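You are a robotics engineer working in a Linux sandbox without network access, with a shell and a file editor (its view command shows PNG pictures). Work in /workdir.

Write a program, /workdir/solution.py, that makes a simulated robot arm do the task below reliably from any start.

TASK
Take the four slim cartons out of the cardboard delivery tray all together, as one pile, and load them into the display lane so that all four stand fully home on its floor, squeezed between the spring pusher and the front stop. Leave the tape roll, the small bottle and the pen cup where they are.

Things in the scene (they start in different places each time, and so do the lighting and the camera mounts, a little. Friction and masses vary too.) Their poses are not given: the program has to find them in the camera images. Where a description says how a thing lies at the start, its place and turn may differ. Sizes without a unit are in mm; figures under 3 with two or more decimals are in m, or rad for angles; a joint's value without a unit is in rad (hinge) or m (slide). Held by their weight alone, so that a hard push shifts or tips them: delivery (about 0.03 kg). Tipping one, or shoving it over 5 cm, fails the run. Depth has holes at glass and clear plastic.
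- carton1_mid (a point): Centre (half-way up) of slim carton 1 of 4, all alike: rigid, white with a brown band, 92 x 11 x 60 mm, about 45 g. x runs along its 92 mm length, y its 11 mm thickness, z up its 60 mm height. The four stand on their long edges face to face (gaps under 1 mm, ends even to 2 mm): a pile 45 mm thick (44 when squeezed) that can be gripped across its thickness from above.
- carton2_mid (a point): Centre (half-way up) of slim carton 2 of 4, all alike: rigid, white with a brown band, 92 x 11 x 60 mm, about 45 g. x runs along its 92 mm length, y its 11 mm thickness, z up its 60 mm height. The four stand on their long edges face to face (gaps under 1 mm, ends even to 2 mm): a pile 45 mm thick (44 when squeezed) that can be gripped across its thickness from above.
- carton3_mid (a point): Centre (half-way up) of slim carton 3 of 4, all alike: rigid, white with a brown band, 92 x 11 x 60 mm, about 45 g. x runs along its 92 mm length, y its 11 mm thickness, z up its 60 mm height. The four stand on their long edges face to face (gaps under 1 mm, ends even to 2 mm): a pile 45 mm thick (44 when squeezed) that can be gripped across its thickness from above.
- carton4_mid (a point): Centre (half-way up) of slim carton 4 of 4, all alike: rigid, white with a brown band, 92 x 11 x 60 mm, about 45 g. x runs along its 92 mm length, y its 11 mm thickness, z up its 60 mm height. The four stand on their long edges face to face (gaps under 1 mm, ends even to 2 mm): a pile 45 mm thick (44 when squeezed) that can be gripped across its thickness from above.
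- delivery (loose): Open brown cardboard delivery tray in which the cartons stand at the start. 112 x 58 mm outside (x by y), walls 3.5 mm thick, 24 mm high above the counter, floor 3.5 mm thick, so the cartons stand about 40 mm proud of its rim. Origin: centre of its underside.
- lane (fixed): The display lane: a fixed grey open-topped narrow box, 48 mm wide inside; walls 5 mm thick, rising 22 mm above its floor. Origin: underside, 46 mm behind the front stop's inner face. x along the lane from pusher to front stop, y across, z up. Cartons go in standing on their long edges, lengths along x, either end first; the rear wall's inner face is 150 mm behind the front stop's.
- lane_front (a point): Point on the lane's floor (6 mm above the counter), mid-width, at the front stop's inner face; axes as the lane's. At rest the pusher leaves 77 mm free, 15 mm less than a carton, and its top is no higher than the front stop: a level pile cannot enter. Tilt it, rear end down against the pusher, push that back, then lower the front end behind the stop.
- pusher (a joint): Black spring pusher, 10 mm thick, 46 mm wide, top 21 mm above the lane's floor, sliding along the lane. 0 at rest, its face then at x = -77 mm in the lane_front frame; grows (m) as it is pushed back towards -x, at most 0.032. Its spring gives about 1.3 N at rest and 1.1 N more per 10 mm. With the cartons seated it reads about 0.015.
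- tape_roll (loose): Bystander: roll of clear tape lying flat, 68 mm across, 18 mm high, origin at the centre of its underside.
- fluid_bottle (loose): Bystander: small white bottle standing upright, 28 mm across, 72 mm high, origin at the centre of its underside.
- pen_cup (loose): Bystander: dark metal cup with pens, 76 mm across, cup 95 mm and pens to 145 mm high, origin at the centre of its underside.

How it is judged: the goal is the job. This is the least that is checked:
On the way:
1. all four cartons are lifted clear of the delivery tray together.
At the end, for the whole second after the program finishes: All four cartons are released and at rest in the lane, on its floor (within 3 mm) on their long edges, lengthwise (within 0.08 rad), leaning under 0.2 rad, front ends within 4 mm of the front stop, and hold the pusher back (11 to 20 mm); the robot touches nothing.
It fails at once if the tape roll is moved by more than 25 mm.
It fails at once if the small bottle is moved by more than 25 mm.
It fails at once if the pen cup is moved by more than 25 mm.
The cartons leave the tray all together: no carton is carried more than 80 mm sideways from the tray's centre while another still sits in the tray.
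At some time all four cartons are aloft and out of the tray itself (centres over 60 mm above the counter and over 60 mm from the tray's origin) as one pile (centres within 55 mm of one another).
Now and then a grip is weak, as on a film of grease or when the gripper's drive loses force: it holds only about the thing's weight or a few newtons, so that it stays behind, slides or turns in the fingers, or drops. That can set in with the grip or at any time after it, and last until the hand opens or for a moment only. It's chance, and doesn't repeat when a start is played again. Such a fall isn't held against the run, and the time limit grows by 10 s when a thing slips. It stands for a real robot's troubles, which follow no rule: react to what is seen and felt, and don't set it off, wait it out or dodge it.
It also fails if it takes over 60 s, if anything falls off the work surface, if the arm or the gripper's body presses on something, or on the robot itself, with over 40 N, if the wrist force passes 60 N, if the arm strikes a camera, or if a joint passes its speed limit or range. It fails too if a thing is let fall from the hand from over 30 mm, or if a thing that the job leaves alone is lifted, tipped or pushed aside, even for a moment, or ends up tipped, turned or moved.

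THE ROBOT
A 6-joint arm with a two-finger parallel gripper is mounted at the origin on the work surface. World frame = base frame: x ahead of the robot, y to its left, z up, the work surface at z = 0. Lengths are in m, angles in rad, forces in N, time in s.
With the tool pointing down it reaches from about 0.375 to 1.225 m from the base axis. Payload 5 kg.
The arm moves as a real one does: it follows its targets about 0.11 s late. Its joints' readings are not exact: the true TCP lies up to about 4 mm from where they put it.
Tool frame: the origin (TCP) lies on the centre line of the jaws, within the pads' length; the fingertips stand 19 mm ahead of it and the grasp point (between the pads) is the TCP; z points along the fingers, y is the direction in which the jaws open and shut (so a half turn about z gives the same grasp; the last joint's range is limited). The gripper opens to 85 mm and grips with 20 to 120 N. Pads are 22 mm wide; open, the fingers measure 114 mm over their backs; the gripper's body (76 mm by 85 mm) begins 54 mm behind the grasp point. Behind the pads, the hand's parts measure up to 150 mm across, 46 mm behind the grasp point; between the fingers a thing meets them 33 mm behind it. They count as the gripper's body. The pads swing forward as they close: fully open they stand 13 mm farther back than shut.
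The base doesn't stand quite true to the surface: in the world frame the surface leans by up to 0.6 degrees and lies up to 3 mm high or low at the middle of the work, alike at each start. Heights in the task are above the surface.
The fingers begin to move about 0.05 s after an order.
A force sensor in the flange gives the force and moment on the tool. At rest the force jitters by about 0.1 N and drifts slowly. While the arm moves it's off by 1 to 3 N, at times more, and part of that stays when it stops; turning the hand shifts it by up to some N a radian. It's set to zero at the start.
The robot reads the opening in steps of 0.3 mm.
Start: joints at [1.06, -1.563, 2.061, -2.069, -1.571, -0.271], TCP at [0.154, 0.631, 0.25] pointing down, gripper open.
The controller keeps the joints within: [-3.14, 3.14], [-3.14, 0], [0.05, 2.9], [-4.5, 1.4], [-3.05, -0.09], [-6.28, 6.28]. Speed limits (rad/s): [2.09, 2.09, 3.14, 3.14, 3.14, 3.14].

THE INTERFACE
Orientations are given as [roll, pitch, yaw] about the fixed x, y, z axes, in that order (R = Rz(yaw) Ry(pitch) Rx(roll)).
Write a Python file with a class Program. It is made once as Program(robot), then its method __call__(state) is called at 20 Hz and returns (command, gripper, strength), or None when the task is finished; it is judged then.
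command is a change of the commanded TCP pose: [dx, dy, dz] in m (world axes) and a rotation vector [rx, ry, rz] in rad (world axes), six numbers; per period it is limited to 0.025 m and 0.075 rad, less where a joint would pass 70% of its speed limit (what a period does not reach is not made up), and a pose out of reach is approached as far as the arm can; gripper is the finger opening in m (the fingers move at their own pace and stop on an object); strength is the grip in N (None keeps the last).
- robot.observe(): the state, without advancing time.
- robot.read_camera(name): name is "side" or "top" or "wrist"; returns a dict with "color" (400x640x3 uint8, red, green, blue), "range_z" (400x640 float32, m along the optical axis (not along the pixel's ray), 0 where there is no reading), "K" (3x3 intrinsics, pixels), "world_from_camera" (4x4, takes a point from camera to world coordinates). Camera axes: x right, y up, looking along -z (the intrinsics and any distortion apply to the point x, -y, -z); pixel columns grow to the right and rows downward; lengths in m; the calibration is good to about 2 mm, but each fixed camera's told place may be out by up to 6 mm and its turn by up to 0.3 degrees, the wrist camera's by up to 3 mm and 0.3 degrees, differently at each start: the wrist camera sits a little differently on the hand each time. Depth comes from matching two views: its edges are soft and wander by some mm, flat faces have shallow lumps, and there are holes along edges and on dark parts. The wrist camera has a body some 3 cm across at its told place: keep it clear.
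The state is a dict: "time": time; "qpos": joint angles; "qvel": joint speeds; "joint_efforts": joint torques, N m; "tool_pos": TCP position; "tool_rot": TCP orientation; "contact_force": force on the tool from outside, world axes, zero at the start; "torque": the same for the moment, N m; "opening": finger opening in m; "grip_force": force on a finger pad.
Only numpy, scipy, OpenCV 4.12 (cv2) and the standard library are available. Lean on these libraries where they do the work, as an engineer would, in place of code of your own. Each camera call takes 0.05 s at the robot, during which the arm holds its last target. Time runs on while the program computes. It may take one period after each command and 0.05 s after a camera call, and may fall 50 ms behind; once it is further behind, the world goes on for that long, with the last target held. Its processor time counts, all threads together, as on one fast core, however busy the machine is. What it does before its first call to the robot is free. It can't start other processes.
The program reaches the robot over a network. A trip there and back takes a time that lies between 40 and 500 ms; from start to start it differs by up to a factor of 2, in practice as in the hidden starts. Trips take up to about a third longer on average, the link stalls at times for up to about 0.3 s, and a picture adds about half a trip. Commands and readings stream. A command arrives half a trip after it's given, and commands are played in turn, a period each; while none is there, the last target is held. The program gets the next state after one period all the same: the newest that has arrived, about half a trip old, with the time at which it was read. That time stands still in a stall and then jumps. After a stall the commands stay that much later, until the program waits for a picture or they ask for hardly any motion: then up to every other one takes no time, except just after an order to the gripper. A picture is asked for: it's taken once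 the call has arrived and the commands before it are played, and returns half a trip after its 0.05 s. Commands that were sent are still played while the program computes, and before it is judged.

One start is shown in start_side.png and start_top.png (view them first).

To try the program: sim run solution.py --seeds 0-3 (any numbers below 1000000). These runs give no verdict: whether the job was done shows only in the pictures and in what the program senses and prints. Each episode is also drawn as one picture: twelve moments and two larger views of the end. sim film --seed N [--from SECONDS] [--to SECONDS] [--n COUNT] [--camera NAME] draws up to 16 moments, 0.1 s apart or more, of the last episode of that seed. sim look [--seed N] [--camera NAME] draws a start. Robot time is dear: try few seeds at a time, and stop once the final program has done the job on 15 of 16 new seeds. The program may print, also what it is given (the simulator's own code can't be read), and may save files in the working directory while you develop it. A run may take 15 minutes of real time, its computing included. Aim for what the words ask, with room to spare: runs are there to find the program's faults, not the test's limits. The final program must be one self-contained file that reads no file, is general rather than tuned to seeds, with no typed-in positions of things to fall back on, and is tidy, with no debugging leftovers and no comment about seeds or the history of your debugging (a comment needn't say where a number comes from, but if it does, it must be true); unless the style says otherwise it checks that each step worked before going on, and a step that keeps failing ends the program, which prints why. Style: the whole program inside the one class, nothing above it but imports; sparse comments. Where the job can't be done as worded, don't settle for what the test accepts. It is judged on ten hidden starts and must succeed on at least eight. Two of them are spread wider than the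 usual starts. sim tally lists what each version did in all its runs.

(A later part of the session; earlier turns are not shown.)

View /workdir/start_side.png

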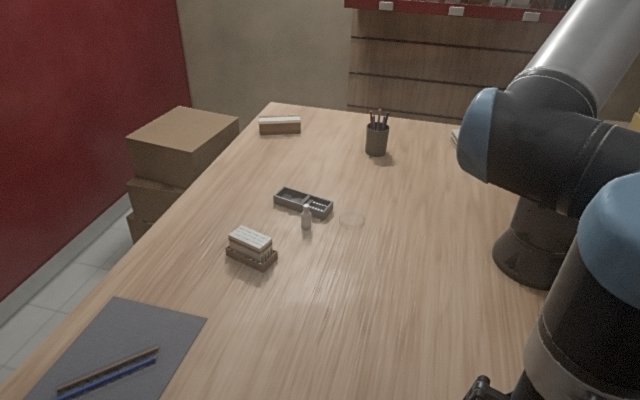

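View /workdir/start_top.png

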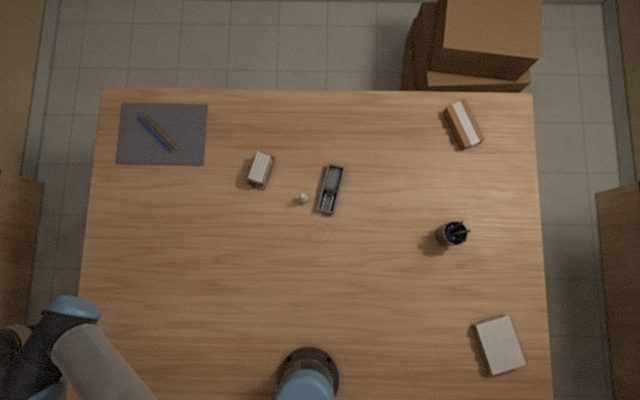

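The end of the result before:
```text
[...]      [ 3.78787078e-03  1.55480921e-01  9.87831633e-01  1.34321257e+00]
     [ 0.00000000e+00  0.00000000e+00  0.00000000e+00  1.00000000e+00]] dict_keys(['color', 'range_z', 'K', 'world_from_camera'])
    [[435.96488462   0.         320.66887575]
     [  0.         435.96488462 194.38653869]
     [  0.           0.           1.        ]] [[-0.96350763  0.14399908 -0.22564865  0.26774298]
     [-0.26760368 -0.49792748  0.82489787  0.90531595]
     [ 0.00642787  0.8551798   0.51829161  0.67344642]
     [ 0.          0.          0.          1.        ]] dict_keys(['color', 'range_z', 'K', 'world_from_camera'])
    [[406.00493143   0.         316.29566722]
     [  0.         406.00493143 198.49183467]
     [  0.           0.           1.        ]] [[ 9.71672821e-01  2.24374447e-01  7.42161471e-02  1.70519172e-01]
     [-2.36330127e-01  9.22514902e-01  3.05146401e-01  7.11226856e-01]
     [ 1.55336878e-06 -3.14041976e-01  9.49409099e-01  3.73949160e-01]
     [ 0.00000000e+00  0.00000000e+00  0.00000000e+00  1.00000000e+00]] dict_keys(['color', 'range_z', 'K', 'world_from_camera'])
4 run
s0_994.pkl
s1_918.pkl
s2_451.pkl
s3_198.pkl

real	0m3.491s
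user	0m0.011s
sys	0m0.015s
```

```bash
cd /workdir; cat > u.py <<'E'
import numpy as np, cv2, pickle, glob
def cloud(c):
    z=c['range_z'];K=c['K'];T=c['world_from_camera']
    v,u=np.mgrid[:400,:640]
    P=np.stack([(u-K[0,2])/K[0,0]*z,-(v-K[1,2])/K[1,1]*z,-z],-1)
    return P@T[:3,:3].T+T[:3,3], z>0
def hv(c,lo=-0.01,hi=0.08):
    P,ok=cloud(c)
    h=cv2.applyColorMap(np.clip((P[...,2]-lo)/(hi-lo)*255,0,255).astype(np.uint8),cv2.COLORMAP_TURBO);h[~ok]=0
    return h
E
python3 -c "
from u import *
R=[]
for f in sorted(glob.glob('d/s*.pkl'))[:3]:
    d=pickle.load(open(f,'rb'));c=d['top']
    R.append(np.hstack([cv2.resize(x[100:290,190:500],None,fx=2.5,fy=2.5,interpolation=0) for x in (c['color'][...,::-1],hv(c))]))
cv2.imwrite('m.png',np.vstack(R))
d=pickle.load(open(f,'rb'))
cv2.imwrite('m2.png',np.vstack([np.hstack([d[n]['color'][...,::-1],hv(d[n])]) for n in ('side','wrist')]))
"
```

View /workdir/m.png

View /workdir/m2.png

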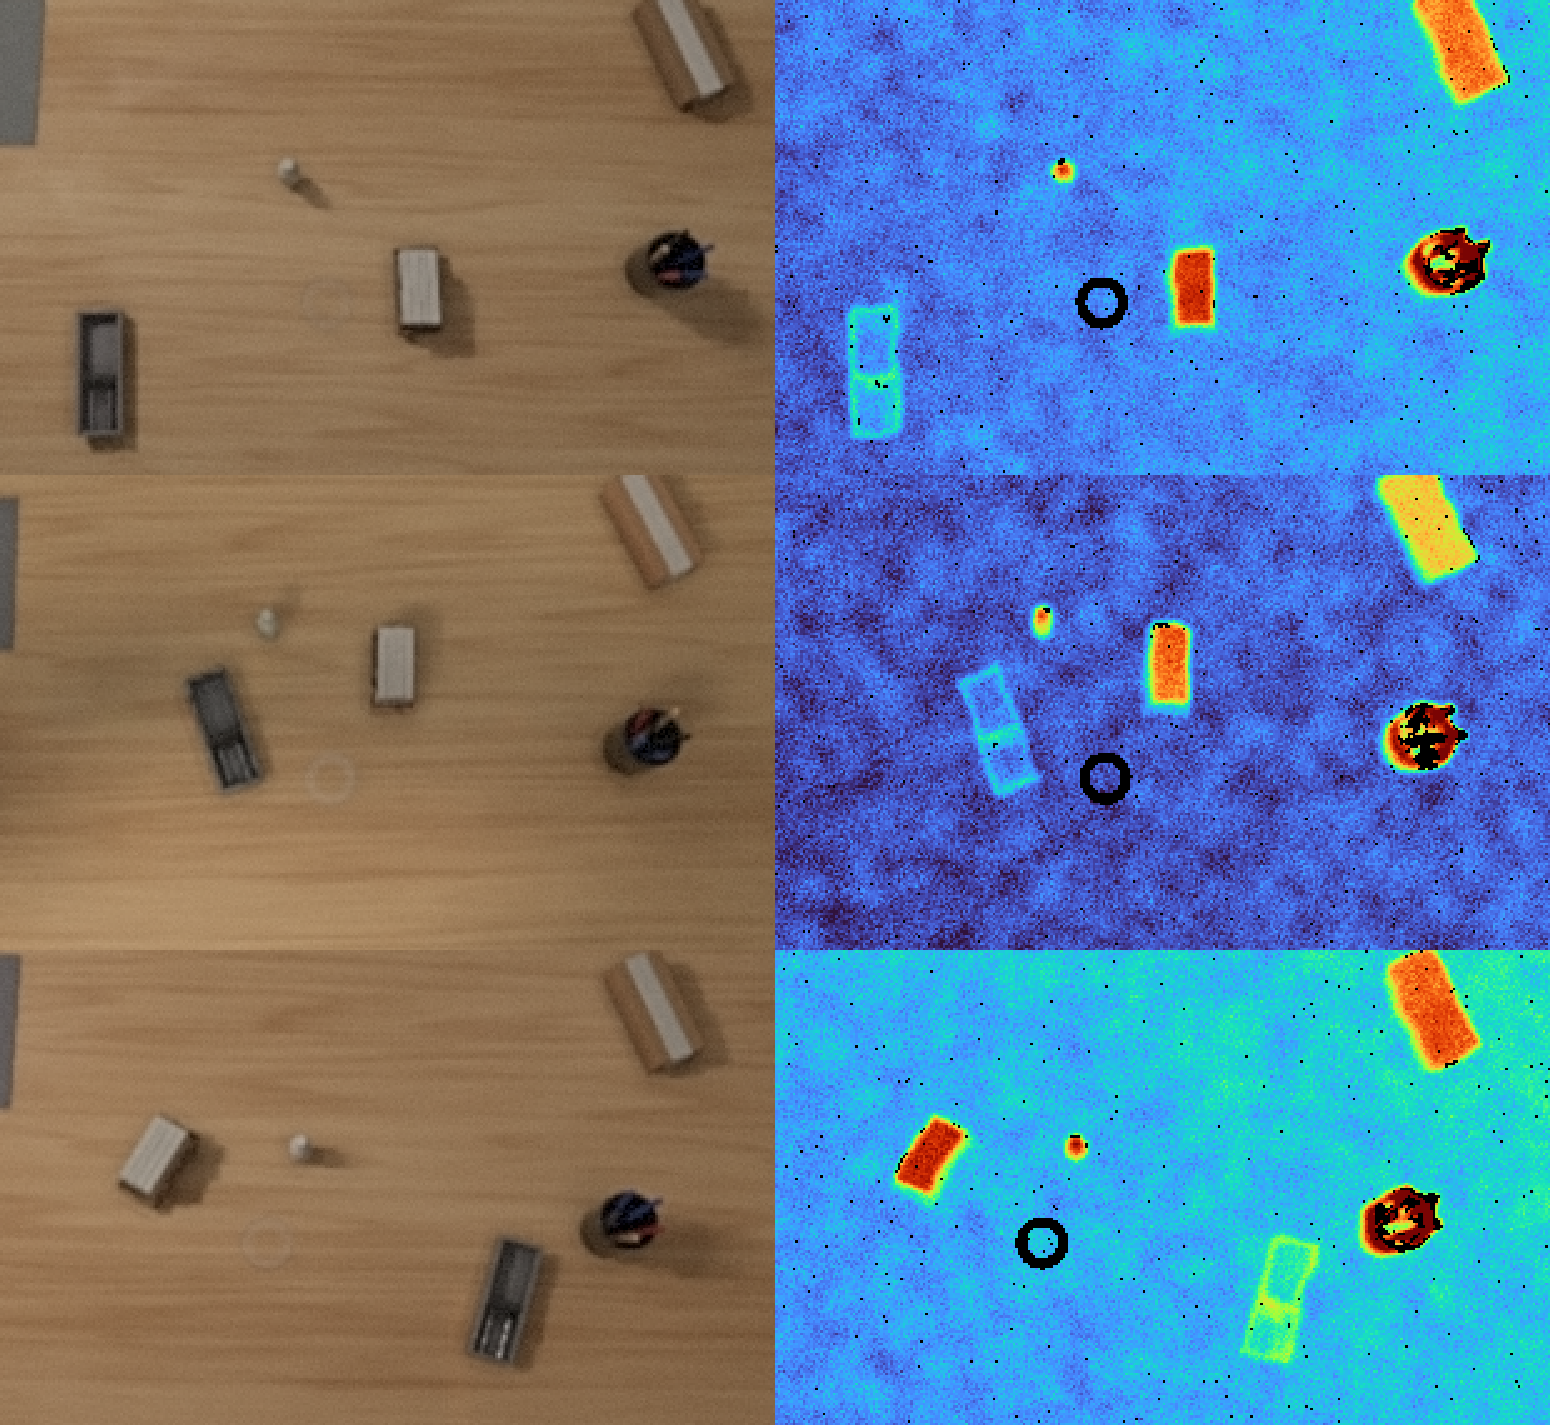

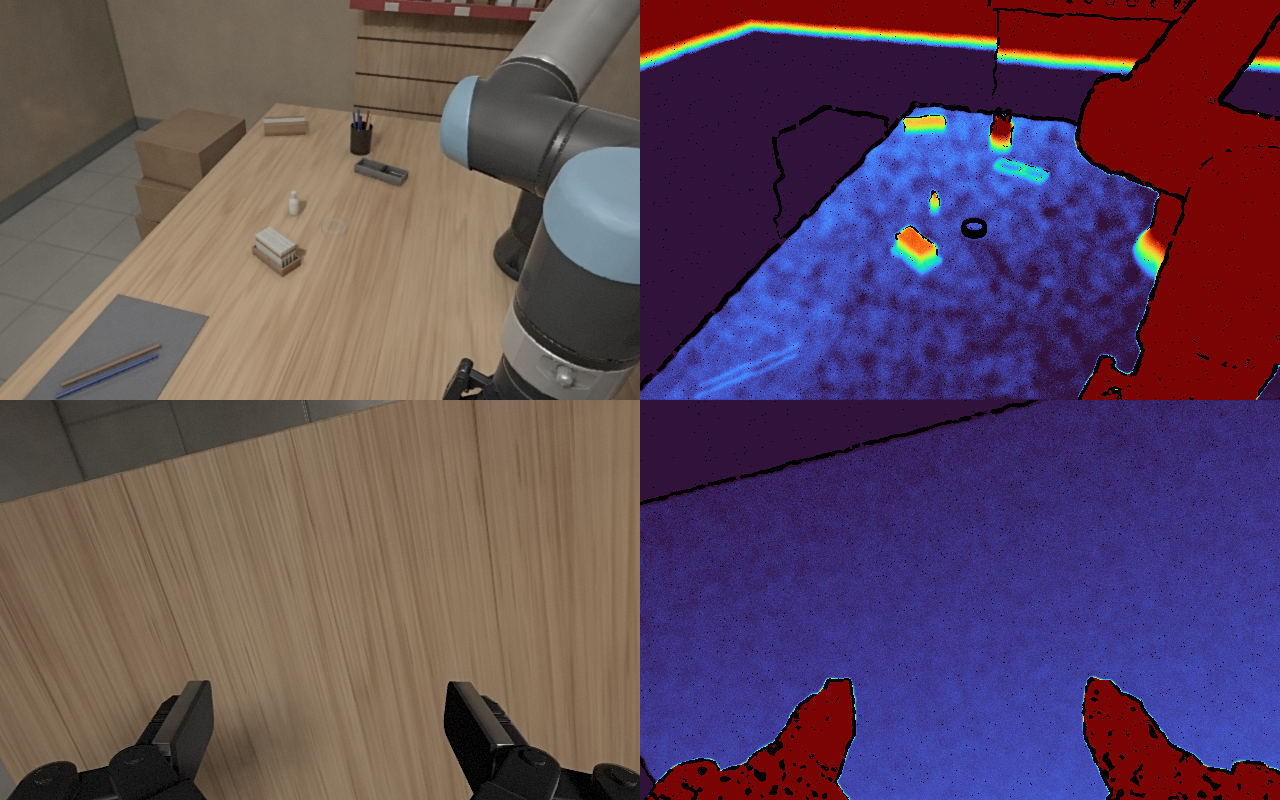

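```bash
cd /workdir; cat > p1.py <<'E'
import numpy as np, pickle, glob, cv2, time
from scipy.spatial.transform import Rotation as Rot
class Program:
    def __init__(s, robot):
        s.r=robot; s.g=None; s.op=0.085; s.F=40; s.log=[]; s.im={}
    def __call__(s, st):
        s.st=st
        if s.g is None:
            s.p=np.array(st['tool_pos']); s.R=Rot.from_euler('xyz',st['tool_rot']); s.g=s.run()
        s.log.append((st,s.p.copy(),s.R.as_rotvec()))
        c=next(s.g,None)
        if c is None:
            pickle.dump((s.im,s.log),open('d/w%d.pkl'%(time.time()*1000%1e9),'wb')); return None
        return c,s.op,s.F
    def cloud(s,c):
        z=c['range_z'];K=c['K'];T=c['world_from_camera']
        v,u=np.mgrid[:400,:640]
        P=np.stack([(u-K[0,2])/K[0,0]*z,-(v-K[1,2])/K[1,1]*z,-z],-1)
        return P@T[:3,:3].T+T[:3,3], z>0
    def move(s,p,R,v=0.4,w=0.9):
        p0,R0=s.p.copy(),s.R; rv=(R*R0.inv()).as_rotvec()
        T=max(1.5*np.linalg.norm(p-p0)/v,1.5*np.linalg.norm(rv)/w,0.4); n=int(T*20)+1; a0=0
        for i in range(1,n+1):
            t=i/n;a=t*t*(3-2*t); d=np.r_[p-p0,rv]*(a-a0);a0=a
            s.p=p0+(p-p0)*a; s.R=Rot.from_rotvec(rv*a)*R0
            yield d
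    def wait(s,n):
        for _ in range(n): yield np.zeros(6)
    def shot(s,k):
        s.im[k]=s.r.read_camera('wrist'); s.im[k]['st']=s.r.observe(); print(k,s.st['time'],np.round((s.im[k]['st']['tool_pos']-s.p)*1e3,2))
    def run(s):
        c=s.im['top']=s.r.read_camera('top'); P,ok=s.cloud(c)
        m=ok&(abs(P[...,2])<0.025)&(P[...,0]>0.2)
        Q=P[m][::7]
        A=np.c_[Q[:,:2],np.ones(len(Q))];k=np.ones(len(Q),bool)
        for t in (0.01,0.006,0.005):
            pl=np.linalg.lstsq(A[k],Q[k,2],rcond=None)[0];k=abs(A@pl-Q[:,2])<t
        h=P[...,2]-P[...,:2]@pl[:2]-pl[2]; h[~ok]=0
        hb=cv2.GaussianBlur(h,(0,0),1)
        mask=cv2.morphologyEx((hb>0.008).astype(np.uint8),cv2.MORPH_CLOSE,np.ones((3,3)))
        n,L,S,_=cv2.connectedComponentsWithStats(mask)
        for i in range(1,n):
            if not 100<S[i,4]<3000: continue
            m=(L==i)&ok; top=np.percentile(h[m],90); m&=h>top*0.5
            (x,y),(a,b),an=cv2.minAreaRect(P[m][:,:2].astype(np.float32))
            if a<b:a,b,an=b,a,an+90
            an=np.radians((an+90)%180-90)
            print(np.round([x,y,a,b,an,top],3))
            if 0.05<top<0.075 and 0.08<a<0.115 and 0.035<b<0.065: pile=(x,y,an)
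            if top<0.035 and 0.145<a<0.185 and 0.045<b<0.08: lane=(x,y,an)
        D=lambda a:Rot.from_euler('xyz',[np.pi,0,a])
        s.shot('start')
        x,y,a=lane; e=np.array([np.cos(a),np.sin(a),0])
        yield from s.move(np.array([x,y,0.2])-0.015*e,D(a),0.45,0.9)
        yield from s.move(np.array([x,y,0.12])-0.015*e,D(a)); yield from s.wait(6); s.shot('lane')
        x,y,a=pile; e=np.array([np.cos(a),np.sin(a),0])
        yield from s.move(np.array([x,y,0.13])-0.03*e,D(a)); yield from s.wait(6); s.shot('pile')
        P,ok=s.cloud(s.im['pile']); m=ok&(abs(P[...,2]-0.063)<0.008)&(np.hypot(P[...,0]-x,P[...,1]-y)<0.07)
        (x,y),(l,b),an=cv2.minAreaRect(P[m][:,:2].astype(np.float32)); z=np.median(P[m][:,2])
        if l<b:l,b,an=b,l,an+90
        a=np.radians((an+90)%180-90);print(x,y,z,l,b,a)
        yield from s.move(np.array([x,y,0.1]),D(a))
        yield from s.move(np.array([x,y,z-0.012]),D(a),0.1); yield from s.wait(6); s.shot('pre')
        s.op=0.03; yield from s.wait(24); s.shot('grip')
        yield from s.move(np.array([x,y,0.15]),D(a),0.15); yield from s.wait(6); s.shot('up')
        x,y,a=lane; e=np.array([np.cos(a),np.sin(a),0])
        yield from s.move(np.array([x,y,0.15])+0.03*e,D(a),0.25)
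        yield from s.move(np.array([x,y,0.105])+0.03*e,D(a)*Rot.from_rotvec([0,0.25,0]),0.25); yield from s.wait(6); s.shot('over')
E
time sim run p1.py --seeds 0-2; ls d pics
```

```text
seed 0: ran (18.46 s)
  peaks (forces smoothed over 0.04 s; joint_speed as a share of its limit): {'wrist_N': 5.37, 'joint_speed': 0.56}
  printed:
    [ 0.829 -0.502  0.165  0.09   0.429  0.047]
    [ 0.571 -0.296  0.175  0.068 -0.362  0.021]
    [0.563 0.321 0.1   0.054 0.178 0.066]
    [ 0.519 -0.467  0.1    0.075 -1.443  0.085]
    [ 0.122 -0.58   0.155  0.12   0.27   0.045]
    start 0.0 [0.   0.01 0.01]
    lane 4.5333 [-0.01  0.01 -0.  ]
    pile 7.3583 [-0.01  0.01  0.  ]
    0.5456460118293762 0.31661415100097656 0.06320612000905351 0.09847339242696762 0.046564582735300064 0.15963901371083988
    pre 9.1167 [-0.    0.01 -0.  ]
    grip 10.5583 [0.16 0.09 0.2 ]
    up 12.0917 [-0.15 -0.04 -0.17]
    over 16.85 [-0.15  0.13 -0.21]
seed 1: ran (13.54 s)
  peaks (forces smoothed over 0.04 s; joint_speed as a share of its limit): {'wrist_N': 6.05, 'joint_speed': 0.44}
  printed:
    [ 0.823 -0.489  0.161  0.089  0.354  0.049]
    [ 0.691  0.035  0.038  0.023 -0.238  0.056]
    [ 0.628 -0.132  0.108  0.053 -0.035  0.063]
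    [0.549 0.096 0.174 0.063 0.312 0.02 ]
    [ 0.524 -0.449  0.089  0.082 -1.411  0.086]
    [ 0.116 -0.574  0.157  0.119  0.323  0.046]
    start 0.0 [ 0. -0.  0.]
    lane 3.3833 [-0.01  0.   -0.01]
    pile 4.8333 [-0.   -0.01 -0.01]
    0.6235464811325073 -0.13688625395298004 0.0666814935624345 0.09919366985559464 0.0477287694811821 -0.041893255001654965
    pre 6.5167 [-0.01  0.   -0.01]
    grip 7.95 [ 0.16 -0.14  0.23]
    up 9.4667 [-0.12  0.06 -0.15]
    over 11.9583 [-0.16  0.01 -0.16]
seed 2: ran (16.91 s)
  peaks (forces smoothed over 0.04 s; joint_speed as a share of its limit): {'wrist_N': 6.61, 'joint_speed': 0.7}
  printed:
    [ 0.827 -0.498  0.161  0.084  0.406  0.048]
    [ 0.608  0.169  0.099  0.053 -0.493  0.063]
    [ 0.621 -0.02   0.023  0.023 -1.275  0.058]
    [ 0.526 -0.428  0.082  0.072 -1.031  0.09 ]
    [ 0.431 -0.291  0.166  0.069 -0.285  0.022]
    [ 0.127 -0.576  0.155  0.12   0.295  0.044]
    start 0.0 [0.01 0.   0.01]
    lane 4.375 [-0.46  1.8   0.1 ]
    pile 6.775 [-0.46  1.78  0.1 ]
    0.591933012008667 0.17035163938999176 0.06309496832458236 0.09789865463972092 0.0470745749771595 -0.5145651334436684
    pre 8.5 [-0.44  1.78  0.11]
    grip 9.9083 [-0.26  1.8   0.3 ]
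    up 11.4167 [-0.59  1.79 -0.06]
    over 15.3417 [-0.57  1.93 -0.07]
seed 0 drawn, picture: /workdir/pics/film_7_0.png
seed 1 drawn, picture: /workdir/pics/film_7_1.png
seed 2 drawn, picture: /workdir/pics/film_7_2.png
3 run
d:
s0_994.pkl
s1_918.pkl
s2_451.pkl
s3_198.pkl
w223670578.pkl
w223672268.pkl
w223673110.pkl

pics:
film_7_0.png
film_7_1.png
film_7_2.png
look_1.png
look_2.png
look_3.png
look_4.png
look_5.png
look_6.png
look_7.png

real	0m13.600s
user	0m0.023s
sys	0m0.004s
```

```bash
cd /workdir; python3 -c "
from u import *
F=sorted(glob.glob('d/w*.pkl'))
for j,f in enumerate(F):
    im,log=pickle.load(open(f,'rb'))
    cv2.imwrite(f'm{j}.png',np.vstack([np.hstack([im[n]['color'][...,::-1],hv(im[n],*r)]) for n,r in (('lane',(-.01,.04)),('pile',(-.01,.08)),('up',(.1,.18)),('over',(0,.14)))]))
im,log=pickle.load(open(F[1],'rb'))
np.set_printoptions(precision=3,suppress=True,linewidth=200)
for st,p,r in log[120::2]: print(round(st['time'],2),st['tool_pos'],p,st['contact_force'],st['torque'],round(st['opening'],4),round(st['grip_force'],1))
"
```

View /workdir/m0.png

View /workdir/m2.png

```text
6.62 [0.577 0.172 0.13 ] [0.582 0.183 0.13 ] [-4.229 -1.663 -0.021] [ 0.147 -0.078 -0.034] 0.0849 0.0
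6.73 [0.58  0.182 0.13 ] [0.582 0.183 0.13 ] [-2.743 -0.159 -0.552] [ 0.164 -0.082 -0.036] 0.0849 0.0
7.05 [0.581 0.185 0.13 ] [0.582 0.183 0.129] [-4.074 -1.712  0.084] [ 0.025 -0.037 -0.038] 0.0849 0.0
7.15 [0.581 0.185 0.13 ] [0.584 0.18  0.122] [-4.111 -0.97   0.739] [ 0.036 -0.024 -0.042] 0.0849 0.0
7.25 [0.582 0.184 0.128] [0.588 0.176 0.113] [-4.994 -0.939  1.065] [ 0.066 -0.001 -0.05 ] 0.0849 0.0
7.33 [0.584 0.182 0.123] [0.591 0.172 0.104] [-4.708 -0.046  0.133] [ 0.058 -0.011 -0.049] 0.0849 0.0
7.42 [0.587 0.179 0.115] [0.592 0.17  0.1  ] [-4.65  -1.978  0.048] [ 0.023 -0.018 -0.049] 0.0849 0.0
7.54 [0.59  0.174 0.105] [0.592 0.17  0.098] [-3.978 -0.955 -0.314] [-0.024 -0.06  -0.051] 0.0849 0.0
7.62 [0.591 0.173 0.101] [0.592 0.17  0.091] [-3.971 -1.143 -0.105] [-0.019 -0.06  -0.048] 0.0849 0.0
7.75 [0.592 0.172 0.098] [0.592 0.17  0.083] [-4.206 -0.86   0.025] [ 0.014 -0.039 -0.046] 0.0849 0.0
7.83 [0.592 0.172 0.094] [0.592 0.17  0.073] [-4.34  -2.289  0.701] [ 0.018 -0.025 -0.042] 0.0849 0.0
7.93 [0.592 0.172 0.086] [0.592 0.17  0.064] [-4.755 -1.53   0.767] [ 0.019 -0.023 -0.034] 0.0849 0.0
8.05 [0.592 0.172 0.075] [0.592 0.17  0.056] [-3.986 -0.346  1.105] [ 0.012 -0.028 -0.042] 0.0849 0.0
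8.13 [0.592 0.172 0.067] [0.592 0.17  0.052] [-4.154 -0.797  0.736] [ 0.011 -0.022 -0.047] 0.0849 0.0
8.25 [0.591 0.172 0.058] [0.592 0.17  0.051] [-4.127 -0.474  0.007] [ 0.021 -0.027 -0.047] 0.0849 0.0
8.34 [0.591 0.172 0.053] [0.592 0.17  0.051] [-4.144 -0.775 -0.027] [ 0.022 -0.026 -0.036] 0.0849 0.0
8.45 [0.591 0.172 0.051] [0.592 0.17  0.051] [-3.45  -1.239  0.009] [ 0.01  -0.024 -0.042] 0.0849 0.0
8.78 [0.591 0.172 0.051] [0.592 0.17  0.051] [-3.664 -1.146  0.604] [ 0.016 -0.023 -0.041] 0.0849 0.0
8.87 [0.591 0.172 0.051] [0.592 0.17  0.051] [-3.624 -0.9    0.647] [ 0.013 -0.025 -0.041] 0.0849 0.0
8.97 [0.591 0.172 0.051] [0.592 0.17  0.051] [-3.794 -1.089  0.197] [ 0.01  -0.025 -0.037] 0.0729 0.0
9.07 [0.591 0.172 0.051] [0.592 0.17  0.051] [-4.071 -1.014  0.629] [ 0.017 -0.024 -0.038] 0.0574 0.0
9.17 [0.592 0.172 0.051] [0.592 0.17  0.051] [-11.837  -4.829  24.718] [-1.036  1.994 -0.13 ] 0.0435 20.2
9.28 [0.592 0.172 0.051] [0.592 0.17  0.051] [-4.042 -0.943  3.791] [ 0.066  0.157 -0.048] 0.0432 40.9
9.37 [0.592 0.172 0.051] [0.592 0.17  0.051] [-4.654 -0.623  3.503] [ 0.063  0.16  -0.037] 0.0432 40.9
9.46 [0.592 0.172 0.051] [0.592 0.17  0.051] [-4.446 -0.495  4.3  ] [ 0.067  0.155 -0.045] 0.0432 40.9
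9.57 [0.592 0.172 0.051] [0.592 0.17  0.051] [-4.577 -0.981  3.796] [ 0.067  0.158 -0.046] 0.0432 40.9
9.62 [0.592 0.172 0.051] [0.592 0.17  0.051] [-4.431 -0.791  3.684] [ 0.06   0.153 -0.038] 0.0432 40.9
9.77 [0.592 0.172 0.051] [0.592 0.17  0.051] [-4.095 -0.597  3.877] [ 0.068  0.156 -0.043] 0.0432 40.9
9.88 [0.592 0.172 0.051] [0.592 0.17  0.051] [-4.547 -1.236  3.63 ] [ 0.067  0.165 -0.045] 0.0432 40.9
10.18 [0.592 0.172 0.051] [0.592 0.17  0.052] [-4.436 -0.44   3.918] [ 0.063  0.154 -0.049] 0.0432 40.9
10.28 [0.592 0.172 0.051] [0.592 0.17  0.057] [-2.92  -0.546  0.694] [ 0.121 -0.254 -0.038] 0.0432 40.5
10.38 [0.591 0.172 0.052] [0.592 0.17  0.067] [-4.186 -0.4   -2.345] [ 0.02  -0.025 -0.041] 0.0432 40.8
10.47 [0.591 0.172 0.055] [0.592 0.17  0.079] [-4.493 -0.957 -3.28 ] [ 0.016 -0.016 -0.045] 0.0432 40.9
10.58 [0.591 0.172 0.065] [0.592 0.17  0.093] [-3.197 -1.32  -3.388] [ 0.028 -0.034 -0.046] 0.0432 40.9
10.68 [0.591 0.172 0.076] [0.592 0.17  0.108] [-3.778 -0.345 -3.683] [ 0.029 -0.029 -0.043] 0.0432 40.9
10.77 [0.591 0.172 0.088] [0.592 0.17  0.122] [-3.541 -0.811 -2.956] [ 0.02  -0.029 -0.038] 0.0432 40.9
10.88 [0.591 0.172 0.105] [0.592 0.17  0.135] [-4.974 -1.763 -1.975] [ 0.037 -0.035 -0.041] 0.0432 40.9
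10.97 [0.591 0.172 0.118] [0.592 0.17  0.144] [-3.628 -0.373 -1.553] [ 0.026 -0.032 -0.046] 0.0432 40.9
11.08 [0.591 0.172 0.132] [0.592 0.17  0.149] [-4.325 -1.214 -1.36 ] [ 0.018 -0.021 -0.046] 0.0432 40.9
11.18 [0.592 0.172 0.142] [0.592 0.17  0.15 ] [-3.901 -1.162 -1.853] [ 0.028 -0.02  -0.037] 0.0432 40.9
11.28 [0.592 0.172 0.148] [0.592 0.17  0.15 ] [-4.698 -0.231 -1.093] [ 0.023 -0.022 -0.044] 0.0432 40.9
11.38 [0.591 0.172 0.15 ] [0.592 0.17  0.15 ] [-3.996 -1.437 -2.509] [ 0.03  -0.027 -0.04 ] 0.0432 40.9
11.69 [0.591 0.172 0.15 ] [0.592 0.17  0.15 ] [-4.169 -1.47  -2.244] [ 0.024 -0.025 -0.039] 0.0432 40.9
11.79 [0.591 0.172 0.15 ] [0.591 0.167 0.15 ] [-3.984 -0.74  -2.282] [ 0.044 -0.026 -0.044] 0.0432 40.9
11.88 [0.591 0.171 0.15 ] [0.589 0.161 0.15 ] [-3.76  -0.892 -2.414] [ 0.097 -0.05  -0.04 ] 0.0432 40.9
11.99 [0.59  0.168 0.15 ] [0.587 0.152 0.15 ] [-4.056 -0.301 -1.508] [ 0.079 -0.036 -0.04 ] 0.0432 40.9
12.08 [0.589 0.163 0.15 ] [0.584 0.141 0.15 ] [-3.549  0.583 -2.203] [ 0.11  -0.045 -0.042] 0.0432 40.9
12.19 [0.587 0.155 0.15 ] [0.58  0.127 0.15 ] [-3.117 -0.364 -1.69 ] [ 0.102 -0.039 -0.042] 0.0432 40.9
12.3 [0.583 0.144 0.15 ] [0.575 0.112 0.15 ] [-3.407 -0.251 -1.701] [ 0.09  -0.031 -0.042] 0.0432 40.9
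12.4 [0.58  0.131 0.15 ] [0.571 0.095 0.15 ] [-3.806  0.677 -1.364] [ 0.076 -0.036 -0.048] 0.0432 40.9
12.5 [0.575 0.115 0.15 ] [0.565 0.076 0.15 ] [-3.141 -2.055 -2.418] [ 0.073 -0.024 -0.037] 0.0432 40.9
12.6 [0.571 0.098 0.15 ] [0.56  0.056 0.15 ] [-4.566 -1.185 -2.639] [ 0.075 -0.033 -0.045] 0.0432 40.9
12.68 [0.566 0.083 0.15 ] [0.554 0.034 0.15 ] [-4.027 -0.33  -0.865] [ 0.056 -0.034 -0.04 ] 0.0432 40.9
12.8 [0.56 0.06 0.15] [0.547 0.012 0.15 ] [-3.196  0.972 -1.506] [ 0.06  -0.033 -0.043] 0.0432 40.9
12.88 [0.555 0.042 0.15 ] [ 0.541 -0.011  0.15 ] [-3.576  1.154 -1.532] [ 0.05  -0.031 -0.048] 0.0432 40.9
12.99 [0.548 0.018 0.15 ] [ 0.534 -0.035  0.15 ] [-3.311 -1.002 -1.568] [ 0.046 -0.02  -0.045] 0.0432 40.9
13.1 [ 0.541 -0.006  0.15 ] [ 0.527 -0.058  0.15 ] [-2.6    0.466 -2.04 ] [ 0.037 -0.033 -0.045] 0.0432 40.9
13.2 [ 0.535 -0.03   0.15 ] [ 0.521 -0.082  0.15 ] [-2.869 -1.156 -2.725] [ 0.041 -0.025 -0.054] 0.0432 40.9
13.29 [ 0.528 -0.052  0.15 ] [ 0.514 -0.106  0.15 ] [-3.012  0.897 -1.941] [ 0.028 -0.019 -0.043] 0.0432 40.9
13.39 [ 0.522 -0.075  0.15 ] [ 0.507 -0.129  0.15 ] [-2.227 -0.188 -3.241] [ 0.022 -0.024 -0.046] 0.0432 40.9
13.48 [ 0.516 -0.097  0.15 ] [ 0.501 -0.152  0.15 ] [-3.317 -0.83  -2.02 ] [ 0.015 -0.016 -0.045] 0.0432 40.9
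13.59 [ 0.509 -0.122  0.15 ] [ 0.495 -0.174  0.15 ] [-5.348 -2.222 -3.382] [ 0.011 -0.014 -0.042] 0.0432 40.9
13.69 [ 0.502 -0.145  0.15 ] [ 0.489 -0.195  0.15 ] [-3.305 -1.35  -2.201] [ 0.01  -0.015 -0.045] 0.0432 40.9
13.79 [ 0.496 -0.167  0.15 ] [ 0.483 -0.214  0.15 ] [-3.786 -2.259 -1.776] [-0.001 -0.011 -0.042] 0.0432 40.9
13.88 [ 0.491 -0.186  0.15 ] [ 0.478 -0.232  0.15 ] [-4.063 -0.263 -2.158] [ 0.004 -0.023 -0.04 ] 0.0432 40.9
13.99 [ 0.485 -0.207  0.15 ] [ 0.474 -0.249  0.15 ] [-4.192 -1.298 -1.947] [ 0.008 -0.024 -0.047] 0.0432 40.9
14.1 [ 0.479 -0.226  0.15 ] [ 0.47  -0.263  0.15 ] [-2.098 -1.591 -2.042] [-0.014 -0.019 -0.043] 0.0432 40.9
14.2 [ 0.474 -0.243  0.15 ] [ 0.466 -0.275  0.15 ] [-4.046 -1.678 -1.823] [-0.024 -0.014 -0.05 ] 0.0432 40.9
14.3 [ 0.47  -0.258  0.15 ] [ 0.463 -0.285  0.15 ] [-2.567 -0.079 -2.293] [-0.036 -0.014 -0.043] 0.0432 40.9
14.39 [ 0.467 -0.27   0.15 ] [ 0.461 -0.293  0.15 ] [-3.147 -2.047 -2.767] [-0.029 -0.006 -0.042] 0.0432 40.9
14.49 [ 0.464 -0.28   0.15 ] [ 0.46  -0.297  0.15 ] [-2.887 -1.382 -1.976] [-0.033 -0.011 -0.044] 0.0432 40.9
14.58 [ 0.462 -0.288  0.15 ] [ 0.46  -0.299  0.15 ] [-4.159 -0.208 -2.219] [-0.043 -0.007 -0.046] 0.0432 40.9
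14.69 [ 0.46  -0.294  0.15 ] [ 0.46  -0.299  0.144] [-3.153 -1.269 -1.843] [-0.046 -0.013 -0.035] 0.0432 40.9
14.79 [ 0.459 -0.296  0.15 ] [ 0.46  -0.299  0.131] [-3.898 -1.516 -1.542] [-0.019 -0.034 -0.041] 0.0432 40.9
14.89 [ 0.459 -0.297  0.146] [ 0.46  -0.299  0.117] [-2.715 -0.789 -0.547] [-0.008 -0.055 -0.044] 0.0432 40.8
14.99 [ 0.46  -0.298  0.135] [ 0.46  -0.299  0.107] [-4.542 -2.122 -0.981] [ 0.063  0.142 -0.05 ] 0.0432 40.8
15.09 [ 0.459 -0.297  0.12 ] [ 0.46  -0.299  0.105] [-5.817 -0.274 -1.717] [ 0.146  0.405 -0.056] 0.0432 40.8
15.19 [ 0.459 -0.297  0.109] [ 0.46  -0.299  0.105] [-4.427  0.349 -3.98 ] [ 0.24   0.663 -0.04 ] 0.0432 40.9
15.3 [ 0.459 -0.297  0.105] [ 0.46  -0.299  0.105] [-3.993 -0.842 -2.151] [ 0.214  0.63  -0.046] 0.0432 40.9
```

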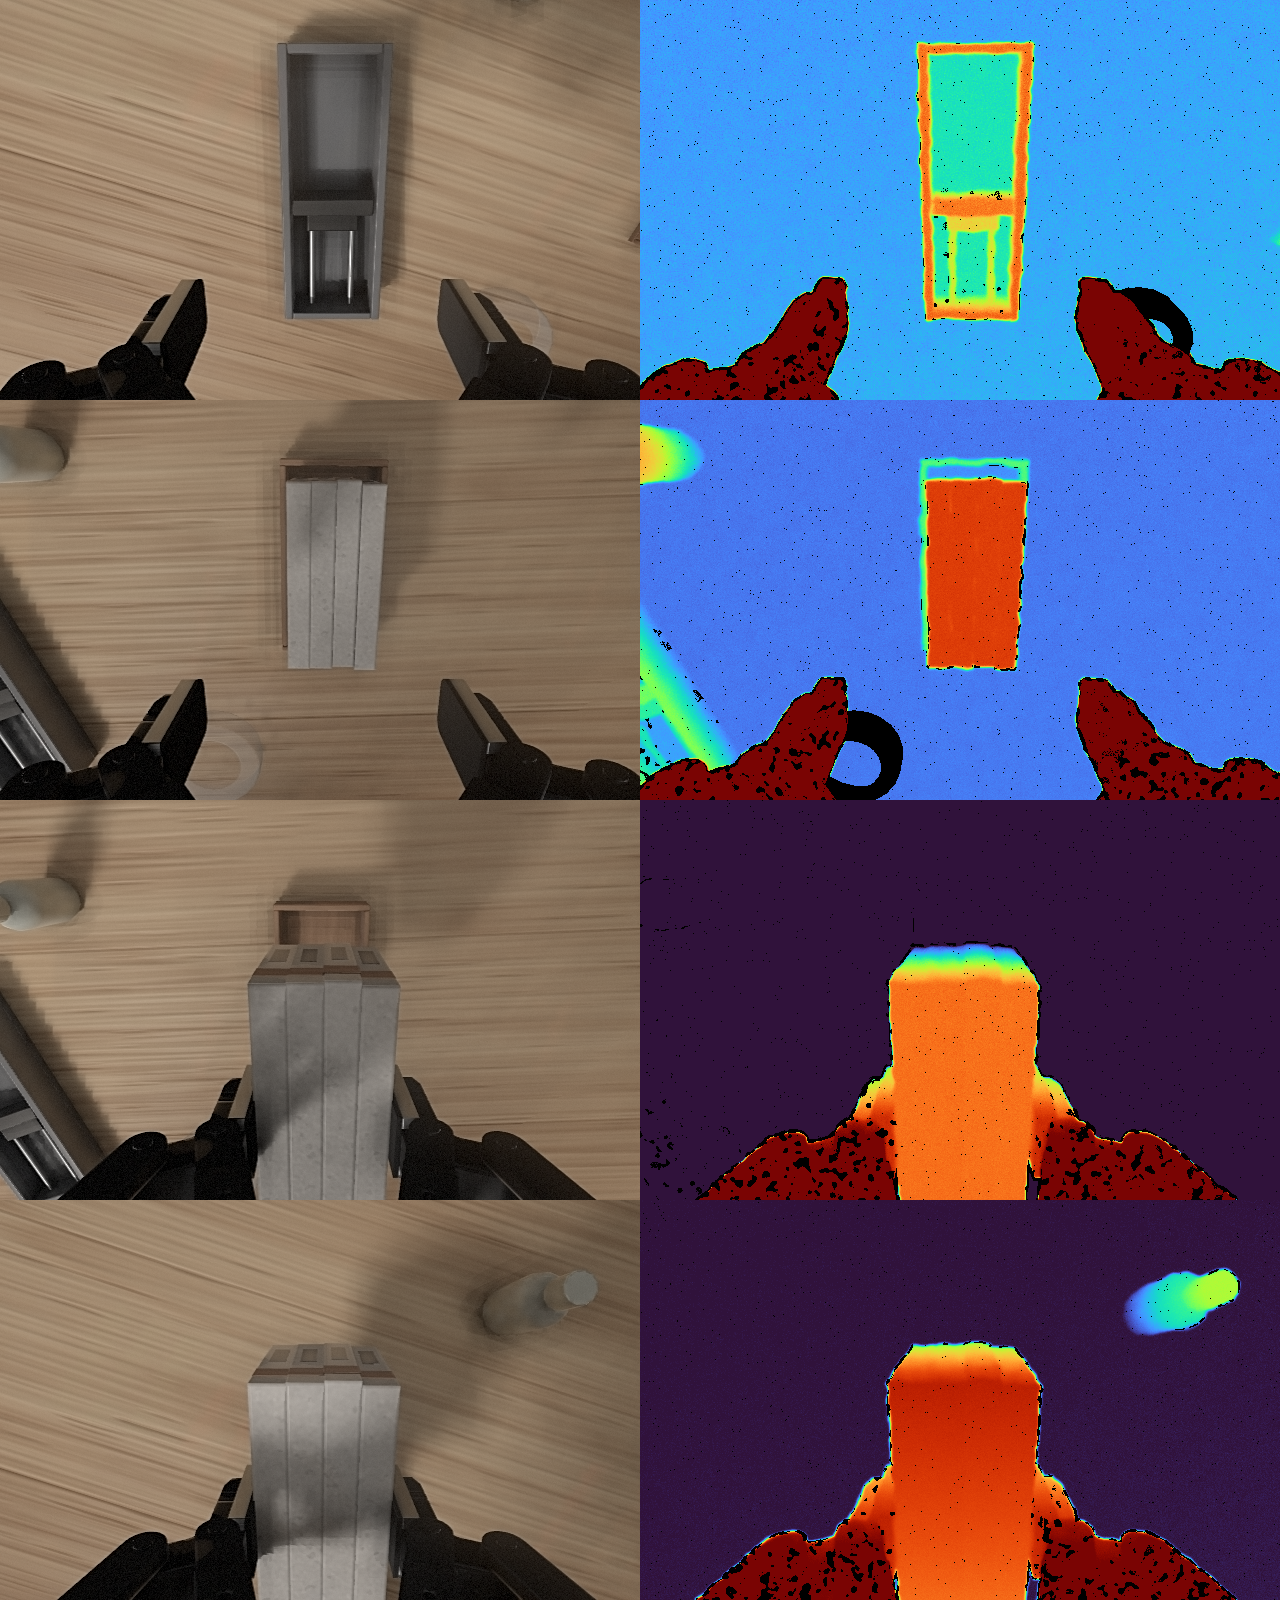

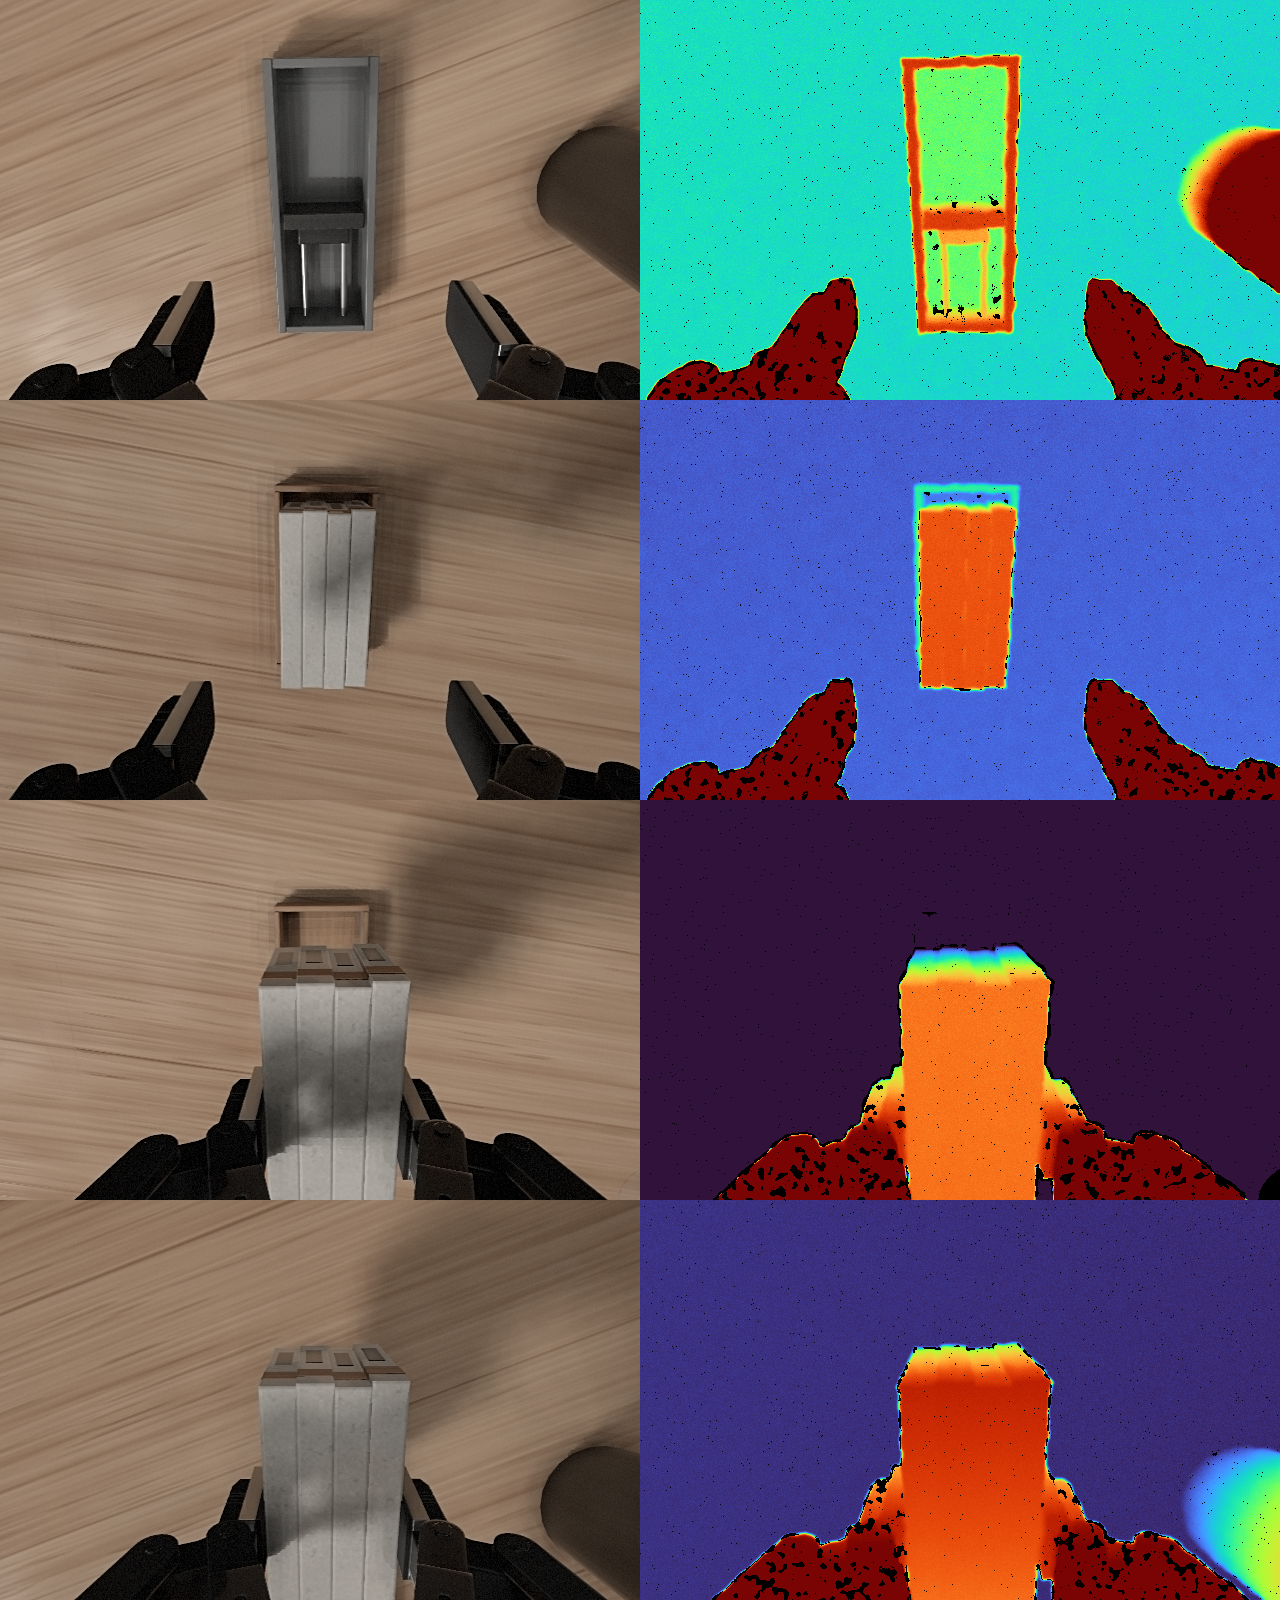

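```bash
cd /workdir; cat > t1.py <<'E'
from u import *
from scipy.spatial.transform import Rotation as Rot
from scipy.optimize import least_squares
np.set_printoptions(precision=2,suppress=True,linewidth=200)
def hand(c):
    P,ok=cloud(c); st=c['st']; R=Rot.from_euler('xyz',st['tool_rot']).as_matrix()@np.diag([1,-1,-1])
    return (P-st['tool_pos'])@R,ok,R,st['tool_pos']
for f in sorted(glob.glob('d/w*.pkl')):
    im,log=pickle.load(open(f,'rb')); print(f)
    for n in ('start','lane','pile'):
        H,ok,R,p=hand(im[n]); Q=H[ok]*1e3
        m=(abs(Q[:,0])<7)&(Q[:,2]>0)&(Q[:,2]<22)&(abs(abs(Q[:,1])-42.5)<7)
        l,r=np.median(Q[m&(Q[:,1]>0),1]),np.median(Q[m&(Q[:,1]<0),1])
        g=(abs(Q[:,0])<20)&(Q[:,2]>-30)&(abs(Q[:,1])<60)
        print(n,'fing',m.sum(),np.array([l,r,(l+r)/2]),'tip',np.percentile(Q[g,2],[0.5,2]))
    for n in ('grip','up','over'):
        H,ok,R,p=hand(im[n]); Q=H[ok]*1e3
        m=(abs(Q[:,1])<15)&(abs(Q[:,0])<35)&(Q[:,2]>-5); A=np.c_[Q[m,:2],np.ones(m.sum())]
        pl=np.linalg.lstsq(A,Q[m,2],rcond=None)[0]; d=Q[:,2]-Q[:,:2]@pl[:2]-pl[2]
        e=[]
        for x in (17,22,27,32,37):
            k=(abs(Q[:,0]-x)<2.5)&(abs(d)<3)&(abs(Q[:,1])<30); e.append(np.percentile(Q[k,1],[2,98]))
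        e=np.array(e); y0=e.mean()
        fr=[];f2=[]
        for y in (-16.5,-5.5,5.5,16.5):
            k=(abs(Q[:,1]-y0-y)<3)&(d<-5)&(d>-25)&(Q[:,0]<60); fr.append(np.median(Q[k,0]))
            k=(abs(Q[:,1]-y0-y)<3)&(abs(d)<2); f2.append(np.percentile(Q[k,0],99))
        print(n,pl*[1e3,1e3,1],e.mean(1),np.diff(e).mean().round(2),np.array(fr),np.array(f2))
    c=im['lane'];H,ok,R,p=hand(c);Q=H[ok];m=(Q[:,2]<-0.105)[::5];T=Q[::5][m];A=np.c_[T[:,:2],np.ones(len(T))];k=np.ones(len(T),bool)
    for t in(.004,.002,.002): pl=np.linalg.lstsq(A[k],T[k,2],rcond=None)[0];k=abs(A@pl-T[:,2])<t
    h=Q[:,2]-Q[:,:2]@pl[:2]-pl[2]; W=Q[(abs(h-.027)<.004)&(abs(Q[:,1])<.045)]
    def loc(v,W):
        cs,sn=np.cos(v[2]),np.sin(v[2]);d=W[:,:2]-v[:2];return d@[cs,sn],d@[-sn,cs]
    def res(v):
        x,y=loc(v,W);return np.minimum(abs(abs(y)-.0265),abs(abs(x)-.0775))
    (x,y),_,_=cv2.minAreaRect(W[:,:2].astype(np.float32))
    v=least_squares(res,[x,y,0],loss='cauchy',f_scale=.002).x
    x,y=loc(v,Q)
    print('plane',pl*1e3,'lane',v*1e3,'rim',np.median(h[(abs(abs(y)-.0265)<.001)&(abs(x)<.07)])*1e3,'floor',np.median(h[(abs(y)<.015)&(abs(x-.04)<.02)])*1e3,'rear',np.mean(h[(abs(y)<.02)&(abs(x+.04)<.025)])*1e3)
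    print(np.array([np.median(h[(abs(y)<.018)&(abs(x-a)<.001)]) for a in np.arange(-.026,.012,.002)])*1e3)
    # colour edges
    def samp(img,x,y):
        cs,sn=np.cos(v[2]),np.sin(v[2]);X=v[0]+cs*x-sn*y;Y=v[1]+sn*x+cs*y;Z=pl[0]*X+pl[1]*Y+pl[2]+.028
        Pw=np.stack([X,Y,Z],-1)@R.T+p;T=c['world_from_camera'];C=(Pw-T[:3,3])@T[:3,:3];K=c['K']
        return cv2.remap(img,(K[0,2]+K[0,0]*C[...,0]/-C[...,2]).astype('f4'),(K[1,2]+K[1,1]*C[...,1]/C[...,2]).astype('f4'),cv2.INTER_LINEAR)
    col=c['color'].astype('f4');sat=(col[...,0]-col[...,2])/(col.sum(-1)+1)
    o=np.arange(-4,4.01,.1)*1e-3
    def edge(s):
        s=s.mean(0);s=(s-s[:10].mean())/(s[-10:].mean()-s[:10].mean());return (4.05-s.sum()*.1)
    for x0,x1 in((-.07,0),(0,.07)):
        X,O=np.meshgrid(np.linspace(x0,x1,80),o,indexing='ij');print(' side',np.array([edge(samp(sat,X,sg*(.029+O))) for sg in(1,-1)]))
    Y,O=np.meshgrid(np.linspace(-.02,.02,80),o,indexing='ij');print(' ends',np.array([edge(samp(sat,sg*(.08+O),Y)) for sg in(1,-1)]))
E
python3 t1.py
```

```text
d/w223670578.pkl
start fing 1584 [ 43.84 -41.49   1.18] tip [-11.08  -1.86]
lane fing 1698 [ 43.64 -41.24   1.2 ] tip [-10.85  -1.9 ]
pile fing 1622 [ 43.66 -41.26   1.2 ] tip [-10.61  -2.28]
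grip [  4.08 -24.6   12.24] [1.32 1.18 1.16 1.12 0.95] 41.11 [48.37 49.96 49.14 48.98] [47.93 49.65 49.1  48.7 ]
up [  2.57 -12.24  12.17] [1.11 1.09 1.12 1.11 1.07] 40.89 [48.49 50.09 49.34 48.97] [48.28 49.78 49.14 48.65]
over [ 0.71 -8.78 12.14] [1.01 1.28 1.15 1.01 0.98] 41.13 [48.28 49.82 49.11 48.96] [47.94 49.59 48.83 48.67]
plane [  -4.87   -2.78 -119.1 ] lane [12.22 -5.85  2.04] rim 28.124028570634675 floor 6.005947591796873 rear 10.786275199301128
[16.66 19.05 19.91 19.96 19.89 20.72 23.55 26.42 27.15 27.32 27.15 25.28 13.07  6.05  5.89  5.89  6.04  6.01  5.99]
 side [-0.17  0.03]
 side [-0.2  -0.02]
 ends [-0.72 -0.06]
d/w223672268.pkl
start fing 1839 [ 41.55 -44.12  -1.28] tip [-11.46  -2.36]
lane fing 1662 [ 41.3  -43.81  -1.26] tip [-10.72  -2.41]
pile fing 1704 [ 41.21 -44.07  -1.43] tip [-11.68  -2.53]
grip [ 4.79 31.69 11.97] [-1.24 -1.22 -1.34 -1.4  -1.46] 41.13 [49.63 49.79 50.27 49.81] [49.41 49.67 49.85 49.2 ]
up [ 4.88 34.26 11.96] [-1.21 -1.04 -1.54 -1.46 -1.53] 40.87 [49.51 49.78 50.11 49.69] [49.4  49.55 49.83 49.28]
over [ 5.44 38.72 11.99] [-1.14 -1.13 -1.36 -1.4  -1.5 ] 40.91 [49.54 49.68 49.96 49.51] [49.49 49.49 49.63 48.97]
plane [   3.08   -2.93 -117.26] lane [ 7.12 -1.78 -6.82] rim 28.069107524217262 floor 6.05899712297521 rear 10.687500844543907
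[16.65 19.17 19.99 20.08 20.05 20.8  23.54 26.65 27.2  27.06 27.08 25.04 10.33  6.06  6.01  5.88  5.81  5.91  5.97]
 side [-0.   -0.09]
 side [-0.13 -0.01]
 ends [-1.12  0.06]
d/w223673110.pkl
start fing 1619 [ 40.72 -44.63  -1.96] tip [-8.5  -0.89]
lane fing 1865 [ 40.55 -44.47  -1.96] tip [-11.81  -2.17]
pile fing 1673 [ 40.54 -44.36  -1.91] tip [-11.11  -1.67]
grip [ 4.23 58.84 12.1 ] [-2.22 -2.1  -1.84 -1.89 -2.1 ] 41.18 [49.59 47.96 48.93 47.85] [49.64 47.59 48.64 46.96]
up [ 2.77 50.03 12.04] [-2.21 -1.94 -1.98 -1.96 -2.08] 41.05 [49.61 47.94 48.93 47.79] [49.48 47.55 48.65 47.26]
over [ 2.83 59.25 12.03] [-2.07 -1.93 -2.1  -2.22 -1.93] 41.2 [49.47 47.75 48.72 47.58] [49.44 47.22 48.5  46.98]
plane [   1.24    3.31 -114.49] lane [ 5.81 -0.43 23.56] rim 27.95746027460897 floor 6.000778848990238 rear 10.592913402034785
[15.85 18.91 19.7  19.87 19.92 20.68 23.25 26.11 27.18 27.05 27.07 25.76 14.83  6.11  5.91  5.99  5.87  5.96  5.85]
 side [-0.23 -0.2 ]
 side [-0.29 -0.18]
 ends [-1.04 -0.3 ]
```

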